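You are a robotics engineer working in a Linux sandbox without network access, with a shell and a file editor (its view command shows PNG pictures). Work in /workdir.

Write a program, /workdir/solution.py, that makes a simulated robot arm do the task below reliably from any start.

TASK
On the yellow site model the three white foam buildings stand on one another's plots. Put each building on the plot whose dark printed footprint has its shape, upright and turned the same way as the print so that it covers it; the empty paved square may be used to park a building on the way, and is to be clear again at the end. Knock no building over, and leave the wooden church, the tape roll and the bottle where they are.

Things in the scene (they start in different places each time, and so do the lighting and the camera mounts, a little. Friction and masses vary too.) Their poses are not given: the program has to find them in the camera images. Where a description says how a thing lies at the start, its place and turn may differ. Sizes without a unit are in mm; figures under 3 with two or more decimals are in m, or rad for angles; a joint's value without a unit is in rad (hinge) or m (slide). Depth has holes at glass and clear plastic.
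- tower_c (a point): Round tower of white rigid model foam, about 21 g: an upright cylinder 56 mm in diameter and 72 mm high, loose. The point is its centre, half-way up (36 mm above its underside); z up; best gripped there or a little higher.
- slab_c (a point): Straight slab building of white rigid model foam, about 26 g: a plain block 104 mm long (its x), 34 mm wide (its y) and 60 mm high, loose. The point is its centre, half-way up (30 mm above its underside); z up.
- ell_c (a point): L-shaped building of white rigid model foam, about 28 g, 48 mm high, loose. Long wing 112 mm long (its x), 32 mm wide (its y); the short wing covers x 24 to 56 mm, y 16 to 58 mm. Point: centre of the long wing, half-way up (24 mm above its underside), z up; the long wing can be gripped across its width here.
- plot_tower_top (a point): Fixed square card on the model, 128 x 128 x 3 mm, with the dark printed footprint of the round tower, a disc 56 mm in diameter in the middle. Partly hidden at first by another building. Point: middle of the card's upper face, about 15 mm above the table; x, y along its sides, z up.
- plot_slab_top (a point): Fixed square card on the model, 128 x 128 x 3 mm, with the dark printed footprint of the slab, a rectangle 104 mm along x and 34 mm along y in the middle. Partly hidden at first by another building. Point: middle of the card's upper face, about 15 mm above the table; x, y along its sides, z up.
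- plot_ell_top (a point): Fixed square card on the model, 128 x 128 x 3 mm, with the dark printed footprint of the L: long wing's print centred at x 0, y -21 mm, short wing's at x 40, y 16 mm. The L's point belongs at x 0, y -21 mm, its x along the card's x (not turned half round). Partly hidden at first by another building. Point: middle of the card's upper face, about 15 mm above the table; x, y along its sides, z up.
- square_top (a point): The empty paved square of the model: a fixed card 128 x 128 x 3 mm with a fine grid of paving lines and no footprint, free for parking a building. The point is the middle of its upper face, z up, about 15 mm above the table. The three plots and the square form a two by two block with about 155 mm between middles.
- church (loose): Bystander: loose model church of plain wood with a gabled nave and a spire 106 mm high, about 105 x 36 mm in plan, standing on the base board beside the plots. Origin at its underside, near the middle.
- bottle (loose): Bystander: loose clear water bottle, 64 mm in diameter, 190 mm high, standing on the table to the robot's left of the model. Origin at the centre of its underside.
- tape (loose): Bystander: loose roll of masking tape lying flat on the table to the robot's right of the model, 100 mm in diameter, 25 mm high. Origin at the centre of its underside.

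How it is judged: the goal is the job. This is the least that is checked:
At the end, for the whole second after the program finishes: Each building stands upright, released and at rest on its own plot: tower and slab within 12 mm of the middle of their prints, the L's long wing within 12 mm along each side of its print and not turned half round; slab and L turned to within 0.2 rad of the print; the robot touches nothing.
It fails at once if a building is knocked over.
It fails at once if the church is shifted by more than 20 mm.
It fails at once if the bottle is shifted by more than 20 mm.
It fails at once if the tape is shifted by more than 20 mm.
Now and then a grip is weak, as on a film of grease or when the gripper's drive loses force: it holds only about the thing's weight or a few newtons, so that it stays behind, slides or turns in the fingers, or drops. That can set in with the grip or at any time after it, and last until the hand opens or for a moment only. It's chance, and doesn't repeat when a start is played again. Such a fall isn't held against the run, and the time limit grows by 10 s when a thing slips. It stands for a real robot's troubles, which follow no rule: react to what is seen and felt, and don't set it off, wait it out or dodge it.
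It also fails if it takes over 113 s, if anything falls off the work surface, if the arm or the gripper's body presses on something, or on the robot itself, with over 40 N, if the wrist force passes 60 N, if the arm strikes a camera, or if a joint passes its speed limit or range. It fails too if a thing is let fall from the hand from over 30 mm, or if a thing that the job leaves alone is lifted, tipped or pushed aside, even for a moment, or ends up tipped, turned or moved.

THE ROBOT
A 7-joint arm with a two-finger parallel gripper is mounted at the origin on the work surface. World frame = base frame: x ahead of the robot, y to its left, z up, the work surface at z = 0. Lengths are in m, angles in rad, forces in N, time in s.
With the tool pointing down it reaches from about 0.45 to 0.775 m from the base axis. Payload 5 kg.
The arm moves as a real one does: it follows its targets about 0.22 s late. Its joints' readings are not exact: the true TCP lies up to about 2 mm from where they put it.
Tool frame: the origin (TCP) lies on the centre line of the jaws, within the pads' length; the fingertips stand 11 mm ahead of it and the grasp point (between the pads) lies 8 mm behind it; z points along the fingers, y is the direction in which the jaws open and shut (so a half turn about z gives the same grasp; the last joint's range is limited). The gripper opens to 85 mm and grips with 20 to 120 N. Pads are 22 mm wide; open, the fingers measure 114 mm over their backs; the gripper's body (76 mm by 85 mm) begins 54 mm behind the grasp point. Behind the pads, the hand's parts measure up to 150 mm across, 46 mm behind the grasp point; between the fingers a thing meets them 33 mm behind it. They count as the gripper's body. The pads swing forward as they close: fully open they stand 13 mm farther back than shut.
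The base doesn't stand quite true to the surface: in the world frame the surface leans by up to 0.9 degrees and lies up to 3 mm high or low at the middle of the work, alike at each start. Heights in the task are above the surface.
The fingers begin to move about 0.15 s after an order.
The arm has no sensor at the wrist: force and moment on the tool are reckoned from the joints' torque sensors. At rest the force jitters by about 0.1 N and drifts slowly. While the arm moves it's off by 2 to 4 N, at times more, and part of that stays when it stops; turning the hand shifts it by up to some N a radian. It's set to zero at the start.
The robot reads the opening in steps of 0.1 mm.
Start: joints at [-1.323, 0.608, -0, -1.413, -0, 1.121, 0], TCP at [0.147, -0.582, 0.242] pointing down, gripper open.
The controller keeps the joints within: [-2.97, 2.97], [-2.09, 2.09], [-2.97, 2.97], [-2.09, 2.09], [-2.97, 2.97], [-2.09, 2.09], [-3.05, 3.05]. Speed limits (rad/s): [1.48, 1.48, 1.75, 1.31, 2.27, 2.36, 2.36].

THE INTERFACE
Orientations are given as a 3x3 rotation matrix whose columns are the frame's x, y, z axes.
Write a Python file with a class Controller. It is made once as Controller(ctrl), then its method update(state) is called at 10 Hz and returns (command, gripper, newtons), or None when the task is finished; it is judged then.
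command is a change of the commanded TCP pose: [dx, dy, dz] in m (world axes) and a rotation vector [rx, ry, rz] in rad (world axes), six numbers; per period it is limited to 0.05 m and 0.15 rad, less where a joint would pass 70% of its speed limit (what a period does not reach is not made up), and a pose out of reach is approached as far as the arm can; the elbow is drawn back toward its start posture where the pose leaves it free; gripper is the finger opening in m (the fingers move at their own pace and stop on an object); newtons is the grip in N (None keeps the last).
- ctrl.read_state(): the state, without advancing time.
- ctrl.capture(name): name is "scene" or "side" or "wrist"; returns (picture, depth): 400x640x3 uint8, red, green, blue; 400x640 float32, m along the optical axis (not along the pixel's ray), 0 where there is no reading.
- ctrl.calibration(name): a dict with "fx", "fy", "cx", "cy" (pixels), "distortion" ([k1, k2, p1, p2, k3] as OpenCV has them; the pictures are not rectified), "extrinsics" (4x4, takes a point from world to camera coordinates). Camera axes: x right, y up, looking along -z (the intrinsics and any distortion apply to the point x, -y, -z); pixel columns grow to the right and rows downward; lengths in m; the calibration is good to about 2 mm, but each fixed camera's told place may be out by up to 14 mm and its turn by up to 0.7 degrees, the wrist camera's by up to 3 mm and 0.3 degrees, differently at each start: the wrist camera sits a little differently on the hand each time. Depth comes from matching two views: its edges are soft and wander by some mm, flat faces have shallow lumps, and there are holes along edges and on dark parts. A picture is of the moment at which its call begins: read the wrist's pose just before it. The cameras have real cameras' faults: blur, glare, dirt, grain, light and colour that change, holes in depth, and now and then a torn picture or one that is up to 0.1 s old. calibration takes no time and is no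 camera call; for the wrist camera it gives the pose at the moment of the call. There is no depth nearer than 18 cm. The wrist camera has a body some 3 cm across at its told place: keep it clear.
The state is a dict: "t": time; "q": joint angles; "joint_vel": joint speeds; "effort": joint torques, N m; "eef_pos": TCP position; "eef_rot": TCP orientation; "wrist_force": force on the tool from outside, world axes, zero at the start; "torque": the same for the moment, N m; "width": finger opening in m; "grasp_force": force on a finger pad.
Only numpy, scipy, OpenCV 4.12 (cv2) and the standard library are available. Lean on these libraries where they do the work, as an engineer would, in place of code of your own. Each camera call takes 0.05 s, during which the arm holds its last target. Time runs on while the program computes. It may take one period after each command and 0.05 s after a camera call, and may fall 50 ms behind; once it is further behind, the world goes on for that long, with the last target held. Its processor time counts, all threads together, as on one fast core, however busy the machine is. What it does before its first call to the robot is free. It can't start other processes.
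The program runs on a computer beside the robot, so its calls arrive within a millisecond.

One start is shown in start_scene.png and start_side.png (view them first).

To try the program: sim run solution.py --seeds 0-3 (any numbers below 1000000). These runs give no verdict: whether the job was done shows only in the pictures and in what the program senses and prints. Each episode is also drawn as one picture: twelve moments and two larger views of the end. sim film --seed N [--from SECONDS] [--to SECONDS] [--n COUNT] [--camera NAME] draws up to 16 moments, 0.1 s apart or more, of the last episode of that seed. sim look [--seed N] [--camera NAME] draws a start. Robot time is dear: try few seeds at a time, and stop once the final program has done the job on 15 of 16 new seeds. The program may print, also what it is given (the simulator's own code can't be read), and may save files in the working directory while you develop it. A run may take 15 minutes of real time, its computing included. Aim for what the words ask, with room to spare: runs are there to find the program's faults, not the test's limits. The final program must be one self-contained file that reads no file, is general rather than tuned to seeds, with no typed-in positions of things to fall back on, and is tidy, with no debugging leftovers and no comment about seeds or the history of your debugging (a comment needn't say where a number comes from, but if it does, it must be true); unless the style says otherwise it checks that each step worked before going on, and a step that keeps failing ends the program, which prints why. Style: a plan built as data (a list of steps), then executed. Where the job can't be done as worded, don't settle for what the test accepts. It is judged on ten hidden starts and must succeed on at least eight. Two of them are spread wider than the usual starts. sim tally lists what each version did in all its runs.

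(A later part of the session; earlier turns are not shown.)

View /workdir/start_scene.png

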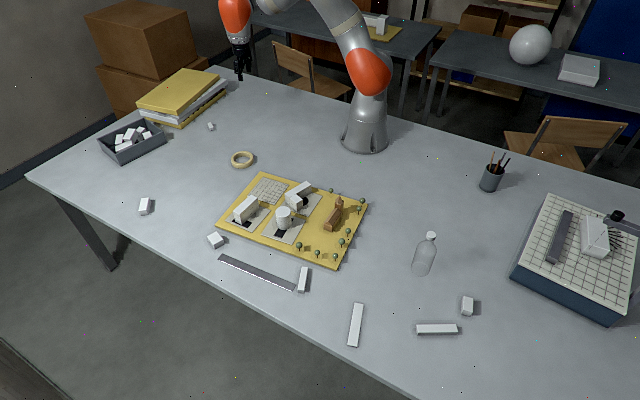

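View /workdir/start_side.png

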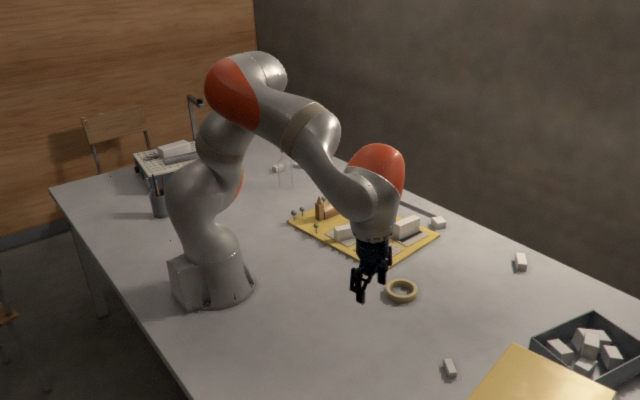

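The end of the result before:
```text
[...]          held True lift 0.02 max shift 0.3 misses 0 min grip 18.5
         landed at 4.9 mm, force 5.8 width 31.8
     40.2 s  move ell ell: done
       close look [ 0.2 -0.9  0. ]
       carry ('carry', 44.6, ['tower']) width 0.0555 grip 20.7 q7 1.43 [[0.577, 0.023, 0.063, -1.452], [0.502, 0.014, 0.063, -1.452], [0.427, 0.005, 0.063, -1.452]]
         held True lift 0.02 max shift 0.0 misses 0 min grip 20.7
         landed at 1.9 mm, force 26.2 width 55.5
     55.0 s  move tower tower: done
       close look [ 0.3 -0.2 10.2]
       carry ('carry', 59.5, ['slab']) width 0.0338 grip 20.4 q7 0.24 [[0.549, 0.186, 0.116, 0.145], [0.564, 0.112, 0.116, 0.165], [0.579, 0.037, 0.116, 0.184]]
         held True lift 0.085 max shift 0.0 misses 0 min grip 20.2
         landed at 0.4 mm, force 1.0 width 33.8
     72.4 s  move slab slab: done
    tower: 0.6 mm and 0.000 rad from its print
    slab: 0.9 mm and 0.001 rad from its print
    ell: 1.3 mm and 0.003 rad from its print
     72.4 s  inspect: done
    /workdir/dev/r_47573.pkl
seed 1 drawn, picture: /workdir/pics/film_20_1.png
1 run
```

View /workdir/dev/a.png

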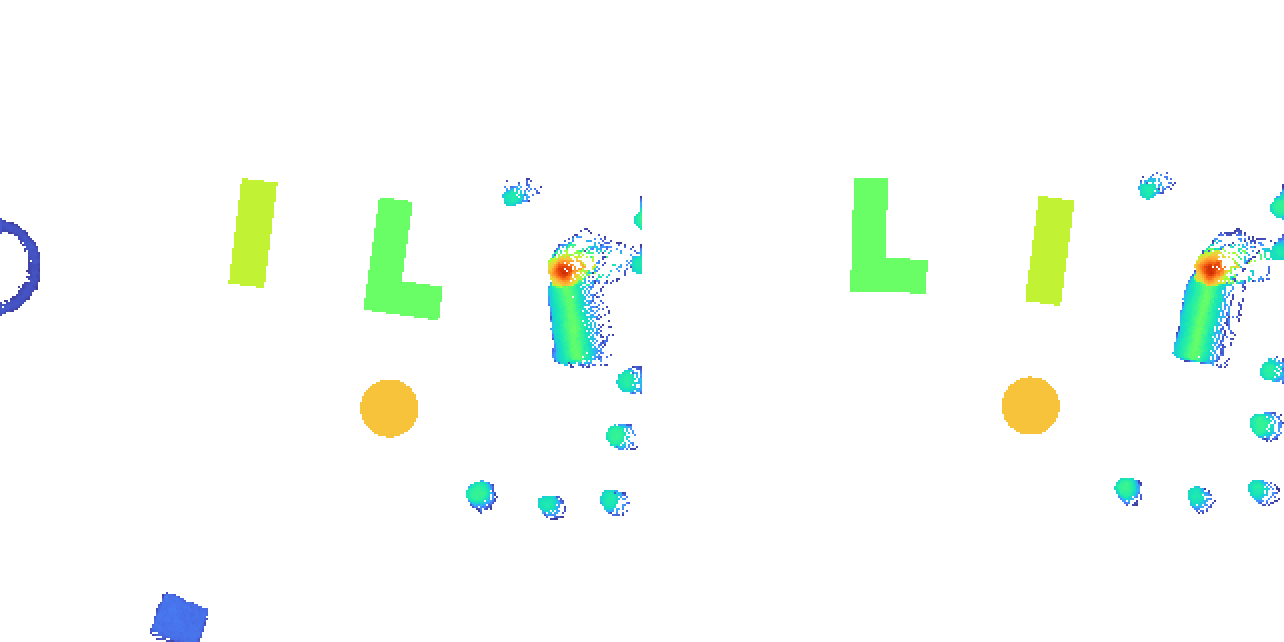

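```bash
cd /workdir; cat solution.py | sed -n '1,60p;135,420p'
```

```bash
cd /workdir; sed -n '420,$p' solution.py; python3 -m pyflakes solution.py 2>&1 | head; awk 'length>120' solution.py
```

```text
"""Put three foam buildings on the plots that carry their footprints.

The wrist camera surveys the model from above, the moves are written down as a list of steps,
and each step is executed and then checked with a fresh look.

Planar poses are (x, y, yaw) and hand poses (x, y, z, yaw), both in the site frame: the world
frame, tilted and raised so that the cards' upper faces lie in z = 0.
"""
from collections import deque
from dataclasses import dataclass
from itertools import product

import cv2
import numpy as np
from scipy import ndimage
from scipy.optimize import least_squares, linear_sum_assignment
from scipy.spatial.transform import Rotation

cv2.setNumThreads(1)

PERIOD = 0.1
CARD_THICKNESS = 0.003
CARD_PITCH = 0.155
CARD_LEVEL = 0.015          # nominal height of the cards above the table

FULL_OPENING = 0.085
GRIP_FORCE = 20.0
WEAK_GRIP = 1.0             # pad force below which a building cannot be relied on to stay held
TOUCH_FORCE = 3.5
GRIP_DEPTH = 0.021          # grasp point below the roof
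TCP_AHEAD = 0.008           # TCP ahead of the grasp point
HAND_LENGTH = 0.29          # from the wrist's centre to the TCP
INNER_REACH = 0.416         # nearest the wrist's centre comes to the base axis
WRIST_RANGE = 2.9           # usable turn of the last joint, either way

LOOK_HEIGHT = 0.35
HOVER_HEIGHT = 0.14
CARRY_HEIGHTS = (0.02, 0.055, 0.085, 0.12)     # the lowest with a clear way is taken
CLEARANCE = 0.012
LANDING_HEIGHT = 0.009      # a well-held building is lowered at a creep from here
LONGEST_SLIDE = 0.04        # any farther, and a building is out of the fingers
CREEP_STEP = 0.0004         # per period; the arm is stiff, so it must land slowly

PLACE_TOLERANCE = 0.005, 0.07       # a building farther from its print is put down again
LATE_TOLERANCE = 0.009, 0.15        # the same, once there is little time left for that
LATE = 85.0
PARK_TOLERANCE = 0.015
ATTEMPTS = 6


class StepFailed(Exception):
    """An attempt at a step did not work; the message says why."""


# ---------------------------------------------------------------------------------- geometry

def wrap(angle, period=2 * np.pi):
    return (angle + period / 2) % period - period / 2


        axis = np.arange(-half_size, half_size + step / 2, step)
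        self.step = step
        self.points = np.stack(np.meshgrid(axis, axis, indexing="ij"), -1) + centre
        self.shape = self.points.shape[:2]

    def index(self, points):
        cells = np.rint((points - self.points[0, 0]) / self.step).astype(int)
        return tuple(np.moveaxis(np.clip(cells, 0, self.shape[0] - 1), -1, 0))


# -------------------------------------------------------------------------------- perception

class Camera:
    """One camera's lens model."""

    def __init__(self, ctrl, name):
        self.ctrl, self.name = ctrl, name
        told = ctrl.calibration(name)
        self.matrix = np.array([[told["fx"], 0, told["cx"]], [0, told["fy"], told["cy"]], [0, 0, 1]])
        self.distortion = np.asarray(told["distortion"], float)
        self.maps = cv2.initUndistortRectifyMap(self.matrix, self.distortion, None, self.matrix,
                                                (640, 400), cv2.CV_32FC1)
        rows, columns = np.mgrid[:400, :640]
        self.rays = np.dstack([(columns - told["cx"]) / told["fx"], (told["cy"] - rows) / told["fy"],
                               -np.ones(rows.shape)]).astype(np.float32)
        self.correction = np.eye(4)     # of the told pose, in the camera's own frame

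    def grab(self):
        """Rectified picture and depth, and the told camera-to-world pose."""
        pose = np.linalg.inv(self.ctrl.calibration(self.name)["extrinsics"])
        picture, depth = self.ctrl.capture(self.name)
        return (cv2.remap(picture, *self.maps, cv2.INTER_LINEAR),
                cv2.remap(depth, *self.maps, cv2.INTER_NEAREST), pose)

    def pixels(self, points):
        """Pixel (column, row) of points in the camera's frame."""
        plane = points[..., :2] / points[..., 2:] * (-1, 1)
        return (plane * self.matrix.diagonal()[:2] + self.matrix[:2, 2]).astype(np.float32)


class View:
    """One picture with depth, and what can be measured in it."""

    def __init__(self, camera):
        self.camera = camera
        picture, depth, self.told_pose = camera.grab()
        holes = (depth <= 0).astype(np.uint8)
        _, labels = cv2.connectedComponents(cv2.morphologyEx(holes, cv2.MORPH_OPEN, np.ones((7, 7))))
        fingers = np.isin(labels, labels[-10:]) & (labels > 0)
        self.valid = cv2.dilate(fingers.astype(np.uint8), np.ones((13, 13))) == 0
        nearest = ndimage.distance_transform_edt(holes, return_distances=False, return_indices=True)
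        self.local_points = camera.rays * cv2.medianBlur(depth[tuple(nearest)], 3)[..., None]
        colour = cv2.GaussianBlur(cv2.medianBlur(picture, 3).astype(np.float32), (0, 0), 0.7) + 4
        self.brightness = np.log(colour.mean(2))
        self.yellowness = np.log(colour[..., :2].mean(2) / colour[..., 2])

    def locate(self, site):
        """Express the view in a site frame (site to world)."""
        self.pose = np.linalg.inv(site) @ self.told_pose @ self.camera.correction
        self.points = transformed(self.pose.astype(np.float32), self.local_points)
        self.plane = np.zeros(3)
        self.height = np.ascontiguousarray(self.points[..., 2])

    def board_pixels(self):
        """The largest yellow patch that lies low and within the arm's reach."""
        reach = np.hypot(self.points[..., 0], self.points[..., 1])
        low = self.valid & (abs(self.height) < 0.045) & (reach < 1.0) & (self.points[..., 0] > 0.2)
        if np.count_nonzero(low) < 2000:
            raise StepFailed(f"the {self.camera.name} camera does not see the table")
        yellow = low & (self.yellowness > np.percentile(self.yellowness[low], 25) + 0.28)
        joined = cv2.morphologyEx(yellow.astype(np.uint8), cv2.MORPH_CLOSE, np.ones((5, 5)))
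        _, labels, stats, _ = cv2.connectedComponentsWithStats(joined)
        if stats[1:, cv2.CC_STAT_AREA].max(initial=0) < 1000:
            raise StepFailed(f"the {self.camera.name} camera does not see the yellow board")
        return yellow & (labels == 1 + stats[1:, cv2.CC_STAT_AREA].argmax())

    def board_pose(self):
        """The board's middle, and the direction of its short side away from the robot."""
        corners = cv2.boxPoints(cv2.minAreaRect(self.points[self.board_pixels()][:, :2].copy()))
        side = min(corners[1] - corners[0], corners[2] - corners[1], key=np.linalg.norm)
        return np.r_[corners.mean(0), wrap(np.arctan2(side[1], side[0]), np.pi)]

    def level(self):
        """Fit the plane of the cards to the board; heights are measured from it afterwards."""
        board = self.board_pixels()
        points = self.points[board][::7].astype(float)
        design = np.c_[points[:, :2], np.ones(len(points))]
        inliers = abs(points[:, 2] - np.median(points[:, 2])) < 0.008
        for limit in (0.004, 0.0025, 0.002):
            plane = np.linalg.lstsq(design[inliers], points[inliers, 2], rcond=None)[0]
            inliers = abs(design @ plane - points[:, 2]) < limit
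        self.plane = plane + (0, 0, CARD_THICKNESS)
        self.height = (self.points[..., 2] - self.lifted(self.points[..., :2], 0)[..., 2]).astype(np.float32)
        self.ground = cv2.erode((self.valid & (self.height < 0.005)).astype(np.uint8), np.ones((5, 5)))
        smooth = cv2.GaussianBlur(self.height, (0, 0), 1.2)
        on_card = (self.ground > 0) & (abs(smooth) < 0.001) & ~board
        if np.count_nonzero(on_card) < 1000:
            raise StepFailed("no cards are seen on the board")
        yellow, grey = np.median(self.yellowness[board]), np.median(self.yellowness[on_card])
        by_colour = np.clip(0.5 + 1.5 * ((yellow + grey) / 2 - self.yellowness) / (yellow - grey), 0, 1)
        by_height = np.clip(1 + smooth / CARD_THICKNESS, 0, 1)
        self.cardness = np.where(smooth > -0.007, (by_colour + by_height) / 2, 0)

    def lifted(self, points, height):
        """Plane points as 3D points at a height above the cards."""
        z = points @ self.plane[:2] + self.plane[2] + height
        return np.concatenate([points, z[..., None]], -1)

    def sample(self, image, points, height=0.0):
        """An image's values at a 2D array of plane points; 0 outside the picture."""
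        pixels = self.camera.pixels(transformed(np.linalg.inv(self.pose), self.lifted(points, height)))
        return cv2.remap(image.astype(np.float32, copy=False), pixels, None, cv2.INTER_LINEAR)

    def crossings(self, points, heights):
        """Where the lines of sight to 3D points pass given heights: plane points, one row per height."""
        eye = self.pose[:3, 3]
        eye_height, point_heights = (p[..., 2] - self.lifted(p[..., :2], 0)[..., 2] for p in (eye, points))
        shares = (eye_height - np.asarray(heights)[:, None]) / (eye_height - point_heights)
        return eye[:2] + shares[..., None] * (points[:, :2] - eye[:2])

    def fit_card(self, pose):
        """Align a card's outline with the edges that are seen of it."""
        offsets = np.arange(-0.008, 0.0081, 0.002)[:, None, None]
        for softness in (0.003, 0.0015):
            points = placed(CARD.rim + offsets * CARD.normals, pose)
            values, seen = self.sample(self.cardness, points), self.sample(self.ground, points)

            def mismatch(p):
                return (seen * (values - 0.5 + 0.5 * np.tanh(CARD.distance(points, p) / softness))).ravel()

            pose = least_squares(mismatch, pose, method="lm", x_scale=(1, 1, 20), ftol=1e-4, max_nfev=40).x
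        if seen.mean() < 0.35 or abs(mismatch(pose)).sum() > 0.3 * seen.sum():
            raise StepFailed("a card's edges are not seen clearly")
        return pose

    def find_cards(self, centre):
        """Poses of the four cards, each up to a quarter turn."""
        grid, patch = Grid(centre, 0.33, 0.003), Grid((0, 0), 0.105, 0.003)
        evidence = self.sample((self.cardness - 0.5) * self.ground, grid.points)
        yaws = np.arange(0, np.pi / 2, np.pi / 36)
        scores = []
        for yaw in yaws:
            distance = CARD.distance(patch.points, (0, 0, yaw))
            kernel = np.where(abs(distance) < 0.012, -np.sign(distance), 0.3 * (distance < 0))
            scores.append(cv2.filter2D(evidence, -1, kernel, borderType=cv2.BORDER_CONSTANT))
        scores, cards = np.array(scores), []
        for _ in range(4):
            k, i, j = np.unravel_index(scores.argmax(), scores.shape)
            cards.append(self.fit_card(np.r_[grid.points[i, j], yaws[k]]))
            scores[:, np.linalg.norm(grid.points - grid.points[i, j], axis=-1) < 0.12] = -np.inf
        cards = np.array(cards)
        spread = np.linalg.norm(cards[:, :2] - cards[:, :2].mean(0), axis=1)
        if abs(spread - CARD_PITCH / np.sqrt(2)).max() > 0.03:
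            raise StepFailed("the cards found do not form a two by two block")
        return cards

    def print_votes(self, building, card):
        """For each quarter turn, the share of the print's rim that is seen, less that seen to be absent."""
        outline, votes = building.outline, []
        across = outline.rim + np.array([-0.0035, 0.0035])[:, None, None] * outline.normals
        for turn in range(building.turns):
            points = placed(across, card + (0, 0, turn * np.pi / 2))
            inside, outside = self.sample(self.brightness, points)
            seen = self.sample(self.ground, points).min(0) > 0.99
            votes.append(np.mean(seen * np.clip((outside - inside) / 0.1 - 1, -1, 1)))
        return np.array(votes)

    def find_building(self, name, centre, radius):
        """A building's planar pose and the height of its underside; its roof's height and size tell it."""
        building = BUILDINGS[name]
        outline, grid = building.outline, Grid(centre, radius, 0.002)
        roof = self.valid & (abs(self.height - building.height + 0.001) < 0.0055)
        plan = (self.sample(roof, grid.points, building.height) > 0.5).astype(np.uint8)
        _, labels, stats, _ = cv2.connectedComponentsWithStats(cv2.morphologyEx(plan, cv2.MORPH_OPEN, np.ones((7, 7))))
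        shares = stats[:, cv2.CC_STAT_AREA] * grid.step ** 2 / outline.area
        fits = [(0.0, None, None)]
        for label in np.flatnonzero((shares > 0.55) & (shares < 1.4)):
            points = grid.points[labels == label]
            level = np.median(self.sample(self.height, points[None], building.height))
            guesses = [np.r_[points.mean(0) - turned(outline.centroid, yaw), yaw]
                       for yaw in np.arange(0, 2 * np.pi, np.pi / 24)]
            guess = min(guesses, key=lambda p: np.maximum(outline.distance(points[::3], p), 0).sum())
            fits.append((*self.fit_silhouette(building, guess, level), level - building.height))
        support, pose, underside = max(fits, key=lambda fit: fit[0])
        if support < 0.8:
            raise StepFailed(f"the {name} is not seen standing upright")
        return pose, underside

    def fit_silhouette(self, building, pose, roof):
        """Fit the outline of a building's upper half, which soft depth edges leave unbiased.

        Returns the share of the nearby edge that agrees with the fit, and the pose.
        """
        middle = roof - building.height / 2
        upper = cv2.medianBlur((self.height > middle).astype(np.uint8), 5)
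        edge = (cv2.morphologyEx(upper, cv2.MORPH_GRADIENT, np.ones((3, 3))) > 0) & self.valid
        sights = self.crossings(self.points[edge][::2], np.linspace(middle, roof, 5))
        sights = sights[:, abs(building.outline.distance(sights, pose).min(0)) < 0.012]
        if sights.shape[1] < 60:
            return 0.0, pose

        def gaps(p):
            return building.outline.distance(sights, p[:3]).min(0) - p[3]

        # The fourth unknown is how much fatter the building looks than it is.
        fit = least_squares(lambda p: np.r_[gaps(p), 0.01 * (p[2] - pose[2]), 3 * p[3]], np.r_[pose, 0],
                            loss="cauchy", f_scale=0.002, x_scale=(1, 1, 20, 1), ftol=1e-4).x
        return np.mean(abs(gaps(fit)) < 0.004), fit[:3]

    def bystanders(self, poses, cards):
        """Points of everything that stands beside the cards, but for the buildings."""
        raised = (self.valid & (self.height > 0.006) & (self.height < 0.25)).astype(np.uint8)
        points = self.points[cv2.morphologyEx(raised, cv2.MORPH_OPEN, np.ones((3, 3))) > 0]
        for card in cards:
            points = points[CARD.distance(points[:, :2], card) > 0]
        for name, pose in poses.items():
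            sights = self.crossings(points, np.linspace(0, BUILDINGS[name].height, 6))
            points = points[BUILDINGS[name].outline.distance(sights, pose).min(0) > 0.009]
        return points


class SlipWatch:
    """Tracks the floor lines of the held building, which keep still in the picture unless it slips.

    Each picture is compared with the one before, as the light on the lines changes along the way.
    """

    SEARCH = 16     # pixels, up and down

    def __init__(self, camera, building, building_to_world):
        self.camera = camera
        picture, _, pose = camera.grab()
        to_camera = np.linalg.inv(pose @ camera.correction) @ building_to_world
        towards = np.linalg.inv(to_camera)[:2, 3] - building.grip_point
        towards /= np.linalg.norm(towards)
        rim, normals = building.outline.rim, building.outline.normals
        wall = rim[(normals @ towards > 0.8) & (rim @ towards > (rim @ towards).max() - 0.02)]
        corners = np.vstack([np.c_[wall - 0.003 * towards, np.full(len(wall), building.height)],
                             np.c_[wall, np.full(len(wall), building.height * 0.35)]])
        hull = cv2.convexHull(camera.pixels(transformed(to_camera, corners)).astype(np.int32))
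        mask = cv2.erode(cv2.fillConvexPoly(np.zeros(picture.shape[:2], np.uint8), hull, 1), np.ones((1, 21)))
        x, y, width, height = cv2.boundingRect(mask)
        self.window = np.s_[y - self.SEARCH:y + height + self.SEARCH, x:x + width]
        self.mask = mask[y:y + height, x:x + width]
        self.last = self.lines(picture)
        self.shift = 0.0        # pixels moved since the grasp
        for _ in range(3):      # blind unless two pictures taken at rest agree on the lines
            lines = self.lines(camera.grab()[0])
            self.blind, self.last = self.match(lines)[1] < 0.85, lines
            if not self.blind:
                break

    def lines(self, picture):
        grey = np.log(picture[self.window].astype(np.float32).mean(2) + 4)
        detail = cv2.GaussianBlur(grey, (0, 0), 2.5, sigmaY=0.9) - cv2.GaussianBlur(grey, (0, 0), 2.5)
        return np.tanh(detail / 0.04)

    def match(self, lines):
        """Where the last picture's lines lie in these, in pixels, and how alike they are."""
        scores = cv2.matchTemplate(lines, self.last[self.SEARCH:-self.SEARCH], cv2.TM_CCORR_NORMED, mask=self.mask)
        scores = np.nan_to_num(scores.ravel(), posinf=0, neginf=0)
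        best = 1 + int(scores[1:-1].argmax())
        before, peak, after = scores[best - 1:best + 2]
        return best + 0.5 * (before - after) / min(before - 2 * peak + after, -1e-6), peak

    def slipped(self):
        """Look again. A picture unlike the last may be a torn one, so it takes two of those."""
        if self.blind:
            return False
        for _ in range(2):
            lines = self.lines(self.camera.grab()[0])
            row, likeness = self.match(lines)
            step = row - self.match(self.last)[0]
            if likeness > 0.7 and abs(step) < 2.0:
                self.last = lines
                self.shift += step
                return abs(self.shift) > 2.5
        return True


def mount_correction(views, cards):
    """The small shift and turn of the wrist camera with which two views agree on the cards."""
    local = [transformed(np.linalg.inv(view.pose), view.lifted(poses[:, :2], 0))
             for view, poses in zip(views, cards)]

    def correction(x):
```

```text
    def correction(x):
        return rigid(Rotation.from_rotvec(x[:3]).as_matrix(), x[3:])

    def disagreement(x):
        first, second = (transformed(view.pose @ correction(x), points) for view, points in zip(views, local))
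        return np.r_[(first - second).ravel() / 0.0005, x[:3] / 0.004, x[3:] / 0.002]

    return correction(least_squares(disagreement, np.zeros(6)).x)


# ------------------------------------------------------------------------------ path planning

def opening_for(building):
    return min(building.grip_width + 0.028, FULL_OPENING)


def hand_parts(opening):
    """Rims of boxes that enclose the hand, each with its underside's height over the grasp point."""
    sizes = ((0.024, opening + 0.030, -0.019), (0.040, opening + 0.066, 0.024),
             (0.040, 0.136, 0.046), (0.078, 0.088, 0.054))
    unit = np.linspace(-0.5, 0.5, 13)
    rim = np.array([p for u in unit for p in ((u, -0.5), (u, 0.5), (-0.5, u), (0.5, u))])
    return [(rim * (x, y), underside) for x, y, underside in sizes]


class Obstacles:
    """A height map of all that must not be touched while one building is moved."""

    def __init__(self, centre, bystanders, others):
        self.grid = Grid(centre, 0.32, 0.002)
        self.heights = np.zeros(self.grid.shape)
        np.maximum.at(self.heights, self.grid.index(bystanders[:, :2]), bystanders[:, 2])
        for name, pose in others.items():
            self.heights[BUILDINGS[name].outline.distance(self.grid.points, pose) < 0.001] = BUILDINGS[name].height
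        self.distances = {}

    def gap(self, parts, poses, z):
        """Least sideways gap, for each planar pose, of parts whose origin is at height z."""
        gaps = []
        for rim, underside in parts:
            level = max(round(z + underside - 0.005, 3), 0.005)
            if level not in self.distances:
                free = (self.heights < level).astype(np.uint8)
                self.distances[level] = cv2.distanceTransform(free, cv2.DIST_L2, 5) * self.grid.step
            points = turned(rim, poses[:, 2:]) + poses[:, None, :2]
            gaps.append(self.distances[level][self.grid.index(points)].min(1))
        return np.min(gaps, 0)


@dataclass
class Route:
    """How a building is carried: the hand's planar poses from grasp to release, and how high."""
    hand: np.ndarray
    lift: float
    complete: bool          # False if part of the turn is left for another grasp


def lean(points):
    """The angle by which the hand must lean for the TCP to reach points close to the base."""
    return np.maximum(INNER_REACH - np.hypot(points[..., 0], points[..., 1]), 0) / HAND_LENGTH


def grasp_options(building, start, goal):
    """Ways to hold and turn a building, as (yaw at the grasp, turn, whether that is all of it, cost)."""
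    if building.turns == 1:
        # Jaws along the way are best: pads ahead and behind keep a sliding tower from tipping.
        across = np.arctan2(goal[1] - start[1], goal[0] - start[0]) + np.pi / 2
        return [(across + skew, 0.0, True, 2 * abs(skew)) for skew in np.arange(-3, 4) * np.pi / 7]
    turn = building.turn_error(goal[2] - start[2])
    other_way = turn - np.sign(turn) * building.turns * np.pi / 2
    options = [(start[2], t, True, abs(t)) for t in (turn, other_way) if abs(t) < 4.2]
    if abs(turn) > 2:
        # The last joint cannot make every half turn in one go.
        options.append((start[2], 0.75 * turn, False, 20))
    return options


def plan_route(building, start, goal, obstacles):
    """The lowest clear way from start to goal, and the grasp for it."""
    travel = goal[:2] - start[:2]
    grip_z = building.height - GRIP_DEPTH
    share = np.linspace(0, 1, 41)
    bow = np.sin(np.pi * share)[:, None] * turned((0, 1), np.arctan2(travel[1], travel[0]))
    timings = [np.clip((share - a) / (b - a), 0, 1) for a, b in ((0, 1), (0.25, 0.75), (0, 0.5), (0.5, 1))]
    open_hand, shut_hand = hand_parts(opening_for(building)), hand_parts(building.grip_width)
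    load = [(building.outline.rim[::2], 0.0)]
    ways = list(product(grasp_options(building, start, goal), (0, -0.02, 0.02, -0.04, 0.04), timings))
    for lift in CARRY_HEIGHTS:
        routes = []
        for (yaw, turn, complete, cost), swerve, timing in ways:
            if turn == 0 and timing is not timings[0]:
                continue
            body = np.c_[start[:2] + share[:, None] * travel + swerve * bow, yaw + turn * timing]
            hand = np.c_[body[:, :2] + turned(building.grip_point, body[:, 2]), body[:, 2]]
            wrist = hand[:, 2] - np.arctan2(hand[:, 1], hand[:, 0])
            half_turns = np.pi * np.round((wrist.max() + wrist.min()) / (2 * np.pi))
            hand[:, 2] -= half_turns
            end_gap = obstacles.gap(open_hand, hand[[0, -1]], grip_z).min()
            gaps = np.minimum(obstacles.gap(shut_hand, hand, grip_z + lift), obstacles.gap(load, body, lift))
            needed = max(min(CLEARANCE, gaps[0] - 0.002, gaps[-1] - 0.002), 0.004)
            if abs(wrist - half_turns).max() < WRIST_RANGE and end_gap > 0.003 and gaps.min() >= needed:
                cost += 15 * abs(swerve) + 0.3 * (timing is not timings[0]) + 20 * lean(hand).max()
                cost -= 100 * (min(gaps.min(), 0.025) + min(end_gap, 0.015))
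                routes.append((cost, Route(hand, lift, complete)))
        if routes:
            return min(routes, key=lambda route: route[0])[1]
    raise StepFailed("there is no room for the hand")


# ------------------------------------------------------------------------------------ the arm

class Arm:
    """Motions as generators that yield one command per period."""

    def __init__(self, ctrl):
        self.ctrl = ctrl
        self.site = rigid(np.eye(3), (0, 0, CARD_LEVEL))
        self.opening = FULL_OPENING
        self.state = ctrl.read_state()
        self.commanded = self.measured()
        self.target = np.r_[self.position(), np.arctan2(self.commanded[1, 0], self.commanded[0, 0])]
        self.trail = deque(maxlen=4)    # the last targets; the lagging arm is near the oldest

    def measured(self):
        return rigid(self.state["eef_rot"], self.state["eef_pos"])

    def position(self):
        return transformed(np.linalg.inv(self.site), np.asarray(self.state["eef_pos"]))

    def force(self):
        return np.array(self.state["wrist_force"])

    def tick(self, target=None):
        """Command a hand pose (or the last one again) for one period."""
        if target is not None:
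            self.target = np.array(target, float)
        self.trail.append(self.target)
        x, y, _, yaw = self.target
        leaning = Rotation.from_rotvec(lean(self.target) * np.array((-y, x, 0)) / np.hypot(x, y))
        pose = self.site @ rigid((leaning * Rotation.from_euler("xz", (np.pi, yaw))).as_matrix(), self.target[:3])
        command = self.difference(pose, self.commanded)
        self.commanded = pose
        yield command, self.opening, GRIP_FORCE

    @staticmethod
    def difference(to, start):
        return np.r_[to[:3, 3] - start[:3, 3], Rotation.from_matrix(to[:3, :3] @ start[:3, :3].T).as_rotvec()]

    def follow(self, poses, speed=0.28, turn_rate=1.25, ramp=0.35, stop=None):
        """Pass through hand poses, easing in and out. Returns False if stop() ended the move early."""
        poses = np.vstack([self.target, poses])
        steps = np.diff(poses, axis=0)
        durations = np.maximum(np.linalg.norm(steps[:, :3], axis=1) / speed, abs(steps[:, 3]) / turn_rate)
        knots = np.r_[0, np.cumsum(durations + 1e-9)]
        count = int(np.ceil((knots[-1] + min(ramp, knots[-1])) / PERIOD))
        times = (np.arange(count) + 0.5) * PERIOD
        progress = np.cumsum(np.minimum(np.minimum(times, times[::-1]), ramp))
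        for moment in progress / progress[-1] * knots[-1]:
            yield from self.tick([np.interp(moment, knots, column) for column in poses.T])
            if stop and stop():
                return False
        return True

    def halt(self):
        """Stop short by taking back the targets that the arm has not yet reached."""
        yield from self.follow([self.trail[0]], turn_rate=1.45, ramp=0.001)

    def settle(self, tolerance):
        """Wait until the arm has arrived, making up for any part of the way that it has lost."""
        for _ in range(40):
            error = self.difference(self.commanded, self.measured())
            if np.linalg.norm(error[:3]) + 0.06 * np.linalg.norm(error[3:]) < tolerance:
                return
            if abs(np.asarray(self.state["joint_vel"])).max() < 0.004:
                self.commanded = self.measured()
                yield from self.tick()
                yield from self.tick()
            yield from self.tick()
        raise StepFailed("the arm does not reach its target")

    def wait(self, seconds, stop=None):
        """Hold still. Returns False if stop() ended the wait early."""
        for _ in range(round(seconds / PERIOD)):
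            yield from self.tick()
            if stop and stop():
                return False
        return True

    def at_height(self, z):
        return np.r_[self.target[:2], z, self.target[3]]

    def set_fingers(self, opening):
        """Open or close, and wait until the fingers stand still."""
        self.opening = opening
        yield from self.wait(0.3)
        for _ in range(20):
            before = self.state["width"]
            yield from self.tick()
            if abs(self.state["width"] - before) < 0.0004:
                return


# ------------------------------------------------------------------------------------ the job

@dataclass(frozen=True)
class Step:
    action: str
    arguments: tuple = ()

    def __str__(self):
        return " ".join((self.action,) + self.arguments)


class Controller:
    def __init__(self, ctrl):
        self.cameras = {name: Camera(ctrl, name) for name in ("scene", "side", "wrist")}
        self.arm = Arm(ctrl)
        self.board = None       # planar pose of the base board
        self.block = None       # planar pose of the block of cards
        self.cards = {}         # building's name or SQUARE -> planar pose of its card
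        self.poses = {}         # building's name -> planar pose
        self.undersides = {}    # building's name -> height of its underside
        self.bystanders = None
        self.view = None        # the last look, while nothing has been moved since
        self.plan = [Step("find_board"), Step("survey"), Step("plan_moves")]
        self.program = self.execute()

    def update(self, state):
        self.arm.state = state
        return next(self.program, None)

    def execute(self):
        """Run the plan; a step is tried again when it fails, and ends the program if it keeps failing."""
        while self.plan:
            step = self.plan.pop(0)
            for attempt in range(ATTEMPTS):
                try:
                    yield from getattr(self, step.action)(attempt, *step.arguments)
                    print(f"{self.arm.state['t']:5.1f} s  {step}: done")
                    break
                except StepFailed as failure:
                    print(f"{self.arm.state['t']:5.1f} s  {step}: {failure}")
                    self.view = None
            else:
                print(f"Giving up: '{step}' failed {ATTEMPTS} times.")
                return

    # Steps

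    def find_board(self, attempt):
        view = View(self.cameras["side" if attempt % 2 else "scene"])
        view.locate(self.arm.site)
        yield from self.arm.tick()
        self.board = view.board_pose()

    def survey(self, attempt):
        """From two views: the site's plane, the camera's mount, the cards, their prints, the bystanders."""
        arm, camera = self.arm, self.cameras["wrist"]
        first = yield from self.view_from(self.board, LOOK_HEIGHT + 0.02 + 0.015 * attempt)
        self.board = first.board_pose()
        cards = first.find_cards(self.board[:2])
        middle = cards[:, :2].mean(0)
        diagonals = (cards[:, :2] - middle) @ (1, 1j)
        self.block = np.r_[middle, wrap(np.angle(np.sum(diagonals ** 4)) / 4 - np.pi / 4, np.pi / 2)]
        second = yield from self.view_from(self.block + (0, 0, np.pi / 2 * (-1) ** (attempt + 1)), LOOK_HEIGHT)
        views = first, second
        camera.correction = camera.correction @ mount_correction(
            views, (cards, np.array([second.fit_card(card) for card in cards])))
        for view in views:
            view.locate(arm.site)
            view.level()
        plane = (first.plane + second.plane) / 2
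        tilt = Rotation.from_rotvec((plane[1], -plane[0], 0)).as_matrix()
        arm.site = arm.site @ rigid(tilt, np.r_[middle, plane @ np.r_[middle, 1]] - tilt @ np.r_[middle, 0])
        arm.target[:3] = arm.position()
        for view in views:
            view.locate(arm.site)
            view.level()
        self.read_prints(views, [np.mean([view.fit_card(card) for view in views], 0) for card in cards])
        self.find_buildings(second)
        self.bystanders = np.vstack([view.bystanders(self.poses, cards) for view in views])

    def plan_moves(self, attempt):
        """Append the moves that bring every building home, parking one where they block each other."""
        yield from self.look()
        standing = {name: self.card_under(name) for name in BUILDINGS}
        waiting = [name for name in BUILDINGS if not self.stands_on(name, name)]
        while waiting:
            free = [name for name in waiting if all(standing[other] != name for other in BUILDINGS if other != name)]
            if free:
                name = card = free[0]
                waiting.remove(name)
            else:
                # Parking the one farthest from home leaves only moves between neighbouring cards.
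                name = max(waiting, key=lambda n: np.linalg.norm(self.poses[n][:2] - self.cards[n][:2]))
                card = SQUARE
            standing[name] = card
            self.plan.append(Step("move", (name, card)))
        self.plan.append(Step("inspect"))
        print("Plan:", "; ".join(map(str, self.plan)))

    def move(self, attempt, name, card):
        """Put a building on a card, and see that it stands there."""
        yield from self.look()
        for _ in range(2):
            if self.stands_on(name, card):
                return
            route = self.route_for(name, card)
            yield from self.transfer(name, route)
            yield from self.look()
            if route.complete:
                break
        if not self.stands_on(name, card):
            raise StepFailed("it stands %.0f mm and %.2f rad off" % tuple(self.offset(name, card) * (1000, 1)))

    def inspect(self, attempt):
        """See that all buildings are still home, and put back any that is not."""
        for name in BUILDINGS:
            yield from self.move(attempt, name, name)
        for name in BUILDINGS:
            print("%s: %.1f mm and %.3f rad from its print" % (name, *self.offset(name, name) * (1000, 1)))

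    # Looking

    def view_from(self, pose, height):
        """Rise, swing round the base to above a planar pose, and take a view."""
        arm = self.arm
        arm.opening = FULL_OPENING
        ends = np.array([arm.target, (*pose[:2], height, pose[2])])
        polar = np.c_[np.hypot(ends[:, 0], ends[:, 1]), np.arctan2(ends[:, 1], ends[:, 0]), ends[:, 2:]]
        radius, bearing, z, yaw = np.linspace(*polar, 12).T
        yield from arm.follow(np.c_[radius * np.cos(bearing), radius * np.sin(bearing), z, yaw], speed=0.33)
        view = yield from self.view_at_rest()
        view.level()
        return view

    def view_at_rest(self):
        yield from self.arm.settle(0.001)
        yield from self.arm.wait(0.1)
        view = View(self.cameras["wrist"])
        view.locate(self.arm.site)
        return view

    def look(self):
        """Find the buildings anew unless the last look still holds; a repeated look is from another side."""
        if self.view is None:
            yaws = self.block[2] + np.pi / 2 * np.arange(-1, 2)
            side = abs(yaws - self.arm.target[3]).argmin() + int(self.arm.target[2] > HOVER_HEIGHT + 0.1)
            self.find_buildings((yield from self.view_from(np.r_[self.block[:2], yaws[side % 3]], LOOK_HEIGHT)))

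    def find_buildings(self, view):
        for name in BUILDINGS:
            self.poses[name], self.undersides[name] = view.find_building(name, self.block[:2], 0.27)
        self.view = view

    def read_prints(self, views, cards):
        """Name the cards by the parts of their prints that can be seen."""
        votes = [[sum(view.print_votes(building, card) for view in views) for card in cards]
                 for building in BUILDINGS.values()]
        scores = np.array([[vote.max() for vote in row] for row in votes] + [[0.0] * 4])
        _, chosen = linear_sum_assignment(scores, maximize=True)
        if scores[range(4), chosen].sum() <= 0:
            raise StepFailed("the prints cannot be told apart")
        self.cards = {name: cards[k] for name, k in zip([*BUILDINGS, SQUARE], chosen)}
        for name, row, k in zip(BUILDINGS, votes, chosen):
            self.cards[name] = cards[k] + (0, 0, row[k].argmax() * np.pi / 2)

    def confirm_print(self, name):
        """Check the uncovered print of a building, and take its turn from it."""
        card = self.view.fit_card(self.cards[name])
        votes = self.view.print_votes(BUILDINGS[name], card)
        if votes.max() < 0.3:
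            raise StepFailed(f"the {name}'s print is not seen on its plot")
        self.cards[name] = card + (0, 0, votes.argmax() * np.pi / 2)

    def card_under(self, name):
        return min(self.cards, key=lambda card: np.linalg.norm(self.cards[card][:2] - self.poses[name][:2]))

    def offset(self, name, card):
        """How far a building's grip point and turn are from where they belong on a card."""
        building, pose, goal = BUILDINGS[name], self.poses[name], self.cards[card]
        shift = placed(building.grip_point, pose) - placed(building.grip_point, goal)
        return np.array([np.linalg.norm(shift), abs(building.turn_error(pose[2] - goal[2]))])

    def stands_on(self, name, card):
        if card == SQUARE:
            return np.linalg.norm(self.poses[name][:2] - self.cards[card][:2]) < PARK_TOLERANCE
        tolerance = PLACE_TOLERANCE if self.arm.state["t"] < LATE else LATE_TOLERANCE
        return bool(np.all(self.offset(name, card) < tolerance))

    # Handling

    def route_for(self, name, card):
        building, start = BUILDINGS[name], self.poses[name]
        if card == SQUARE:
            # Square to the card, and as nearly as can be half-way through the turn it has to make.
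            half_way = start[2] + building.turn_error(self.cards[name][2] - start[2]) / 2
            goal = np.r_[self.cards[card][:2], half_way + wrap(self.cards[card][2] - half_way, np.pi / 2)]
        else:
            if np.linalg.norm(start[:2] - self.cards[card][:2]) > 0.12:
                self.confirm_print(name)
            goal = self.cards[card]
        others = {other: pose for other, pose in self.poses.items() if other != name}
        return plan_route(building, start, goal, Obstacles(self.block[:2], self.bystanders, others))

    def transfer(self, name, route):
        """Pick a building up and put it down at the route's end, or on the way if it slips."""
        arm, building = self.arm, BUILDINGS[name]
        seated = building.height - GRIP_DEPTH - TCP_AHEAD       # TCP height with the building on a card
        self.view = None
        hand = yield from self.approach(name, route.hand)
        yield from self.grasp(building, np.insert(hand[0], 2, seated + self.undersides[name]))
        x, y, yaw = self.poses[name]
        standing = rigid(Rotation.from_euler("z", yaw).as_matrix(), (x, y, self.undersides[name]))
        watch = SlipWatch(self.cameras["wrist"], building, arm.site @ standing)
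        held = yield from self.carry(building, np.insert(hand, 2, seated + route.lift, axis=1), route.lift, watch)
        if arm.state["width"] > building.grip_width / 2:
            # A building that has slid in the fingers meets the card early.
            yield from self.set_down(seated, LANDING_HEIGHT if held and not watch.blind else LONGEST_SLIDE)
            yield from arm.set_fingers(opening_for(building) if held else building.grip_width + 0.014)
        yield from self.withdraw()
        if not held:
            raise StepFailed("it slipped in the fingers")

    def approach(self, name, hand):
        """Hover over a building; returns the hand's route, corrected by a look from close by."""
        building, expected = BUILDINGS[name], self.poses[name]
        self.arm.opening = opening_for(building)
        yield from self.arm.follow([np.insert(hand[0], 2, HOVER_HEIGHT)])
        view = yield from self.view_at_rest()
        seen, _ = view.find_building(name, expected[:2], 0.1)
        turn = building.turn_error(seen[2] - expected[2])
        shift = placed(building.grip_point, seen) - placed(building.grip_point, expected)
        if np.linalg.norm(shift) > 0.012 or abs(turn) > 0.15:
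            raise StepFailed(f"from close by, the {name} is not where it was seen")
        self.poses[name] = seen
        # The shift is an error of the view from above, which the goal shares; the turn is not.
        return hand + np.c_[np.tile(shift, (len(hand), 1)), np.linspace(turn, 0, len(hand))]

    def grasp(self, building, pose):
        arm, rest = self.arm, self.arm.force()
        path = [np.r_[pose[:2], HOVER_HEIGHT - 0.02, pose[3]], pose]
        if not (yield from arm.follow(path, speed=0.12, stop=lambda: np.linalg.norm(arm.force() - rest) > 15)):
            yield from self.withdraw()
            raise StepFailed("the fingers met something on the way down")
        yield from arm.settle(0.001)
        yield from arm.set_fingers(0.0)
        width = arm.state["width"]
        if abs(width - building.grip_width) > 0.005:
            yield from arm.set_fingers(opening_for(building))
            yield from self.withdraw()
            raise StepFailed(f"the fingers closed to {1000 * width:.0f} mm")

    def carry(self, building, path, lift, watch):
        """Lift and carry while watching the building; returns False if it is no longer well held."""
        arm = self.arm

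        def slipping():
            return (arm.state["grasp_force"] < WEAK_GRIP or abs(arm.state["width"] - building.grip_width) > 0.005
                    or watch.slipped())

        def must_stop():
            # Only a low route has free ground under it all the way.
            return slipping() and lift == CARRY_HEIGHTS[0]

        held = ((yield from arm.follow(path[:1], speed=0.08, ramp=0.2, stop=slipping))
                and (yield from arm.wait(0.2, stop=slipping))
                and (yield from arm.follow(path, speed=0.095, ramp=0.25, stop=must_stop))
                and (yield from arm.wait(0.2, stop=must_stop)))
        if not held:
            yield from arm.halt()
        yield from arm.settle(0.001)
        return held and not slipping()

    def set_down(self, z, early):
        """Lower the hand to height z, creeping the last part, unless the building is felt to land before."""
        arm = self.arm
        if arm.target[2] > z + early + 0.001:
            yield from arm.follow([arm.at_height(z + early)], speed=0.06, ramp=0.2)
            yield from arm.settle(0.0006)
        forces = [arm.force()[2]]
        while arm.position()[2] > z + 0.0006 and len(forces) < 200:
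            yield from arm.tick(arm.at_height(max(arm.target[2] - CREEP_STEP, z + 0.0002)))
            forces.append(arm.force()[2])
            if forces[-1] - min(forces[-8:]) > TOUCH_FORCE:
                # A step back, overdone for one period to stop the lagging arm quickly.
                touched = arm.position()[2]
                yield from arm.tick(arm.at_height(touched + 0.0015))
                yield from arm.tick(arm.at_height(touched + 0.0003))
                return

    def withdraw(self):
        yield from self.arm.follow([self.arm.at_height(HOVER_HEIGHT)], speed=0.2)
```

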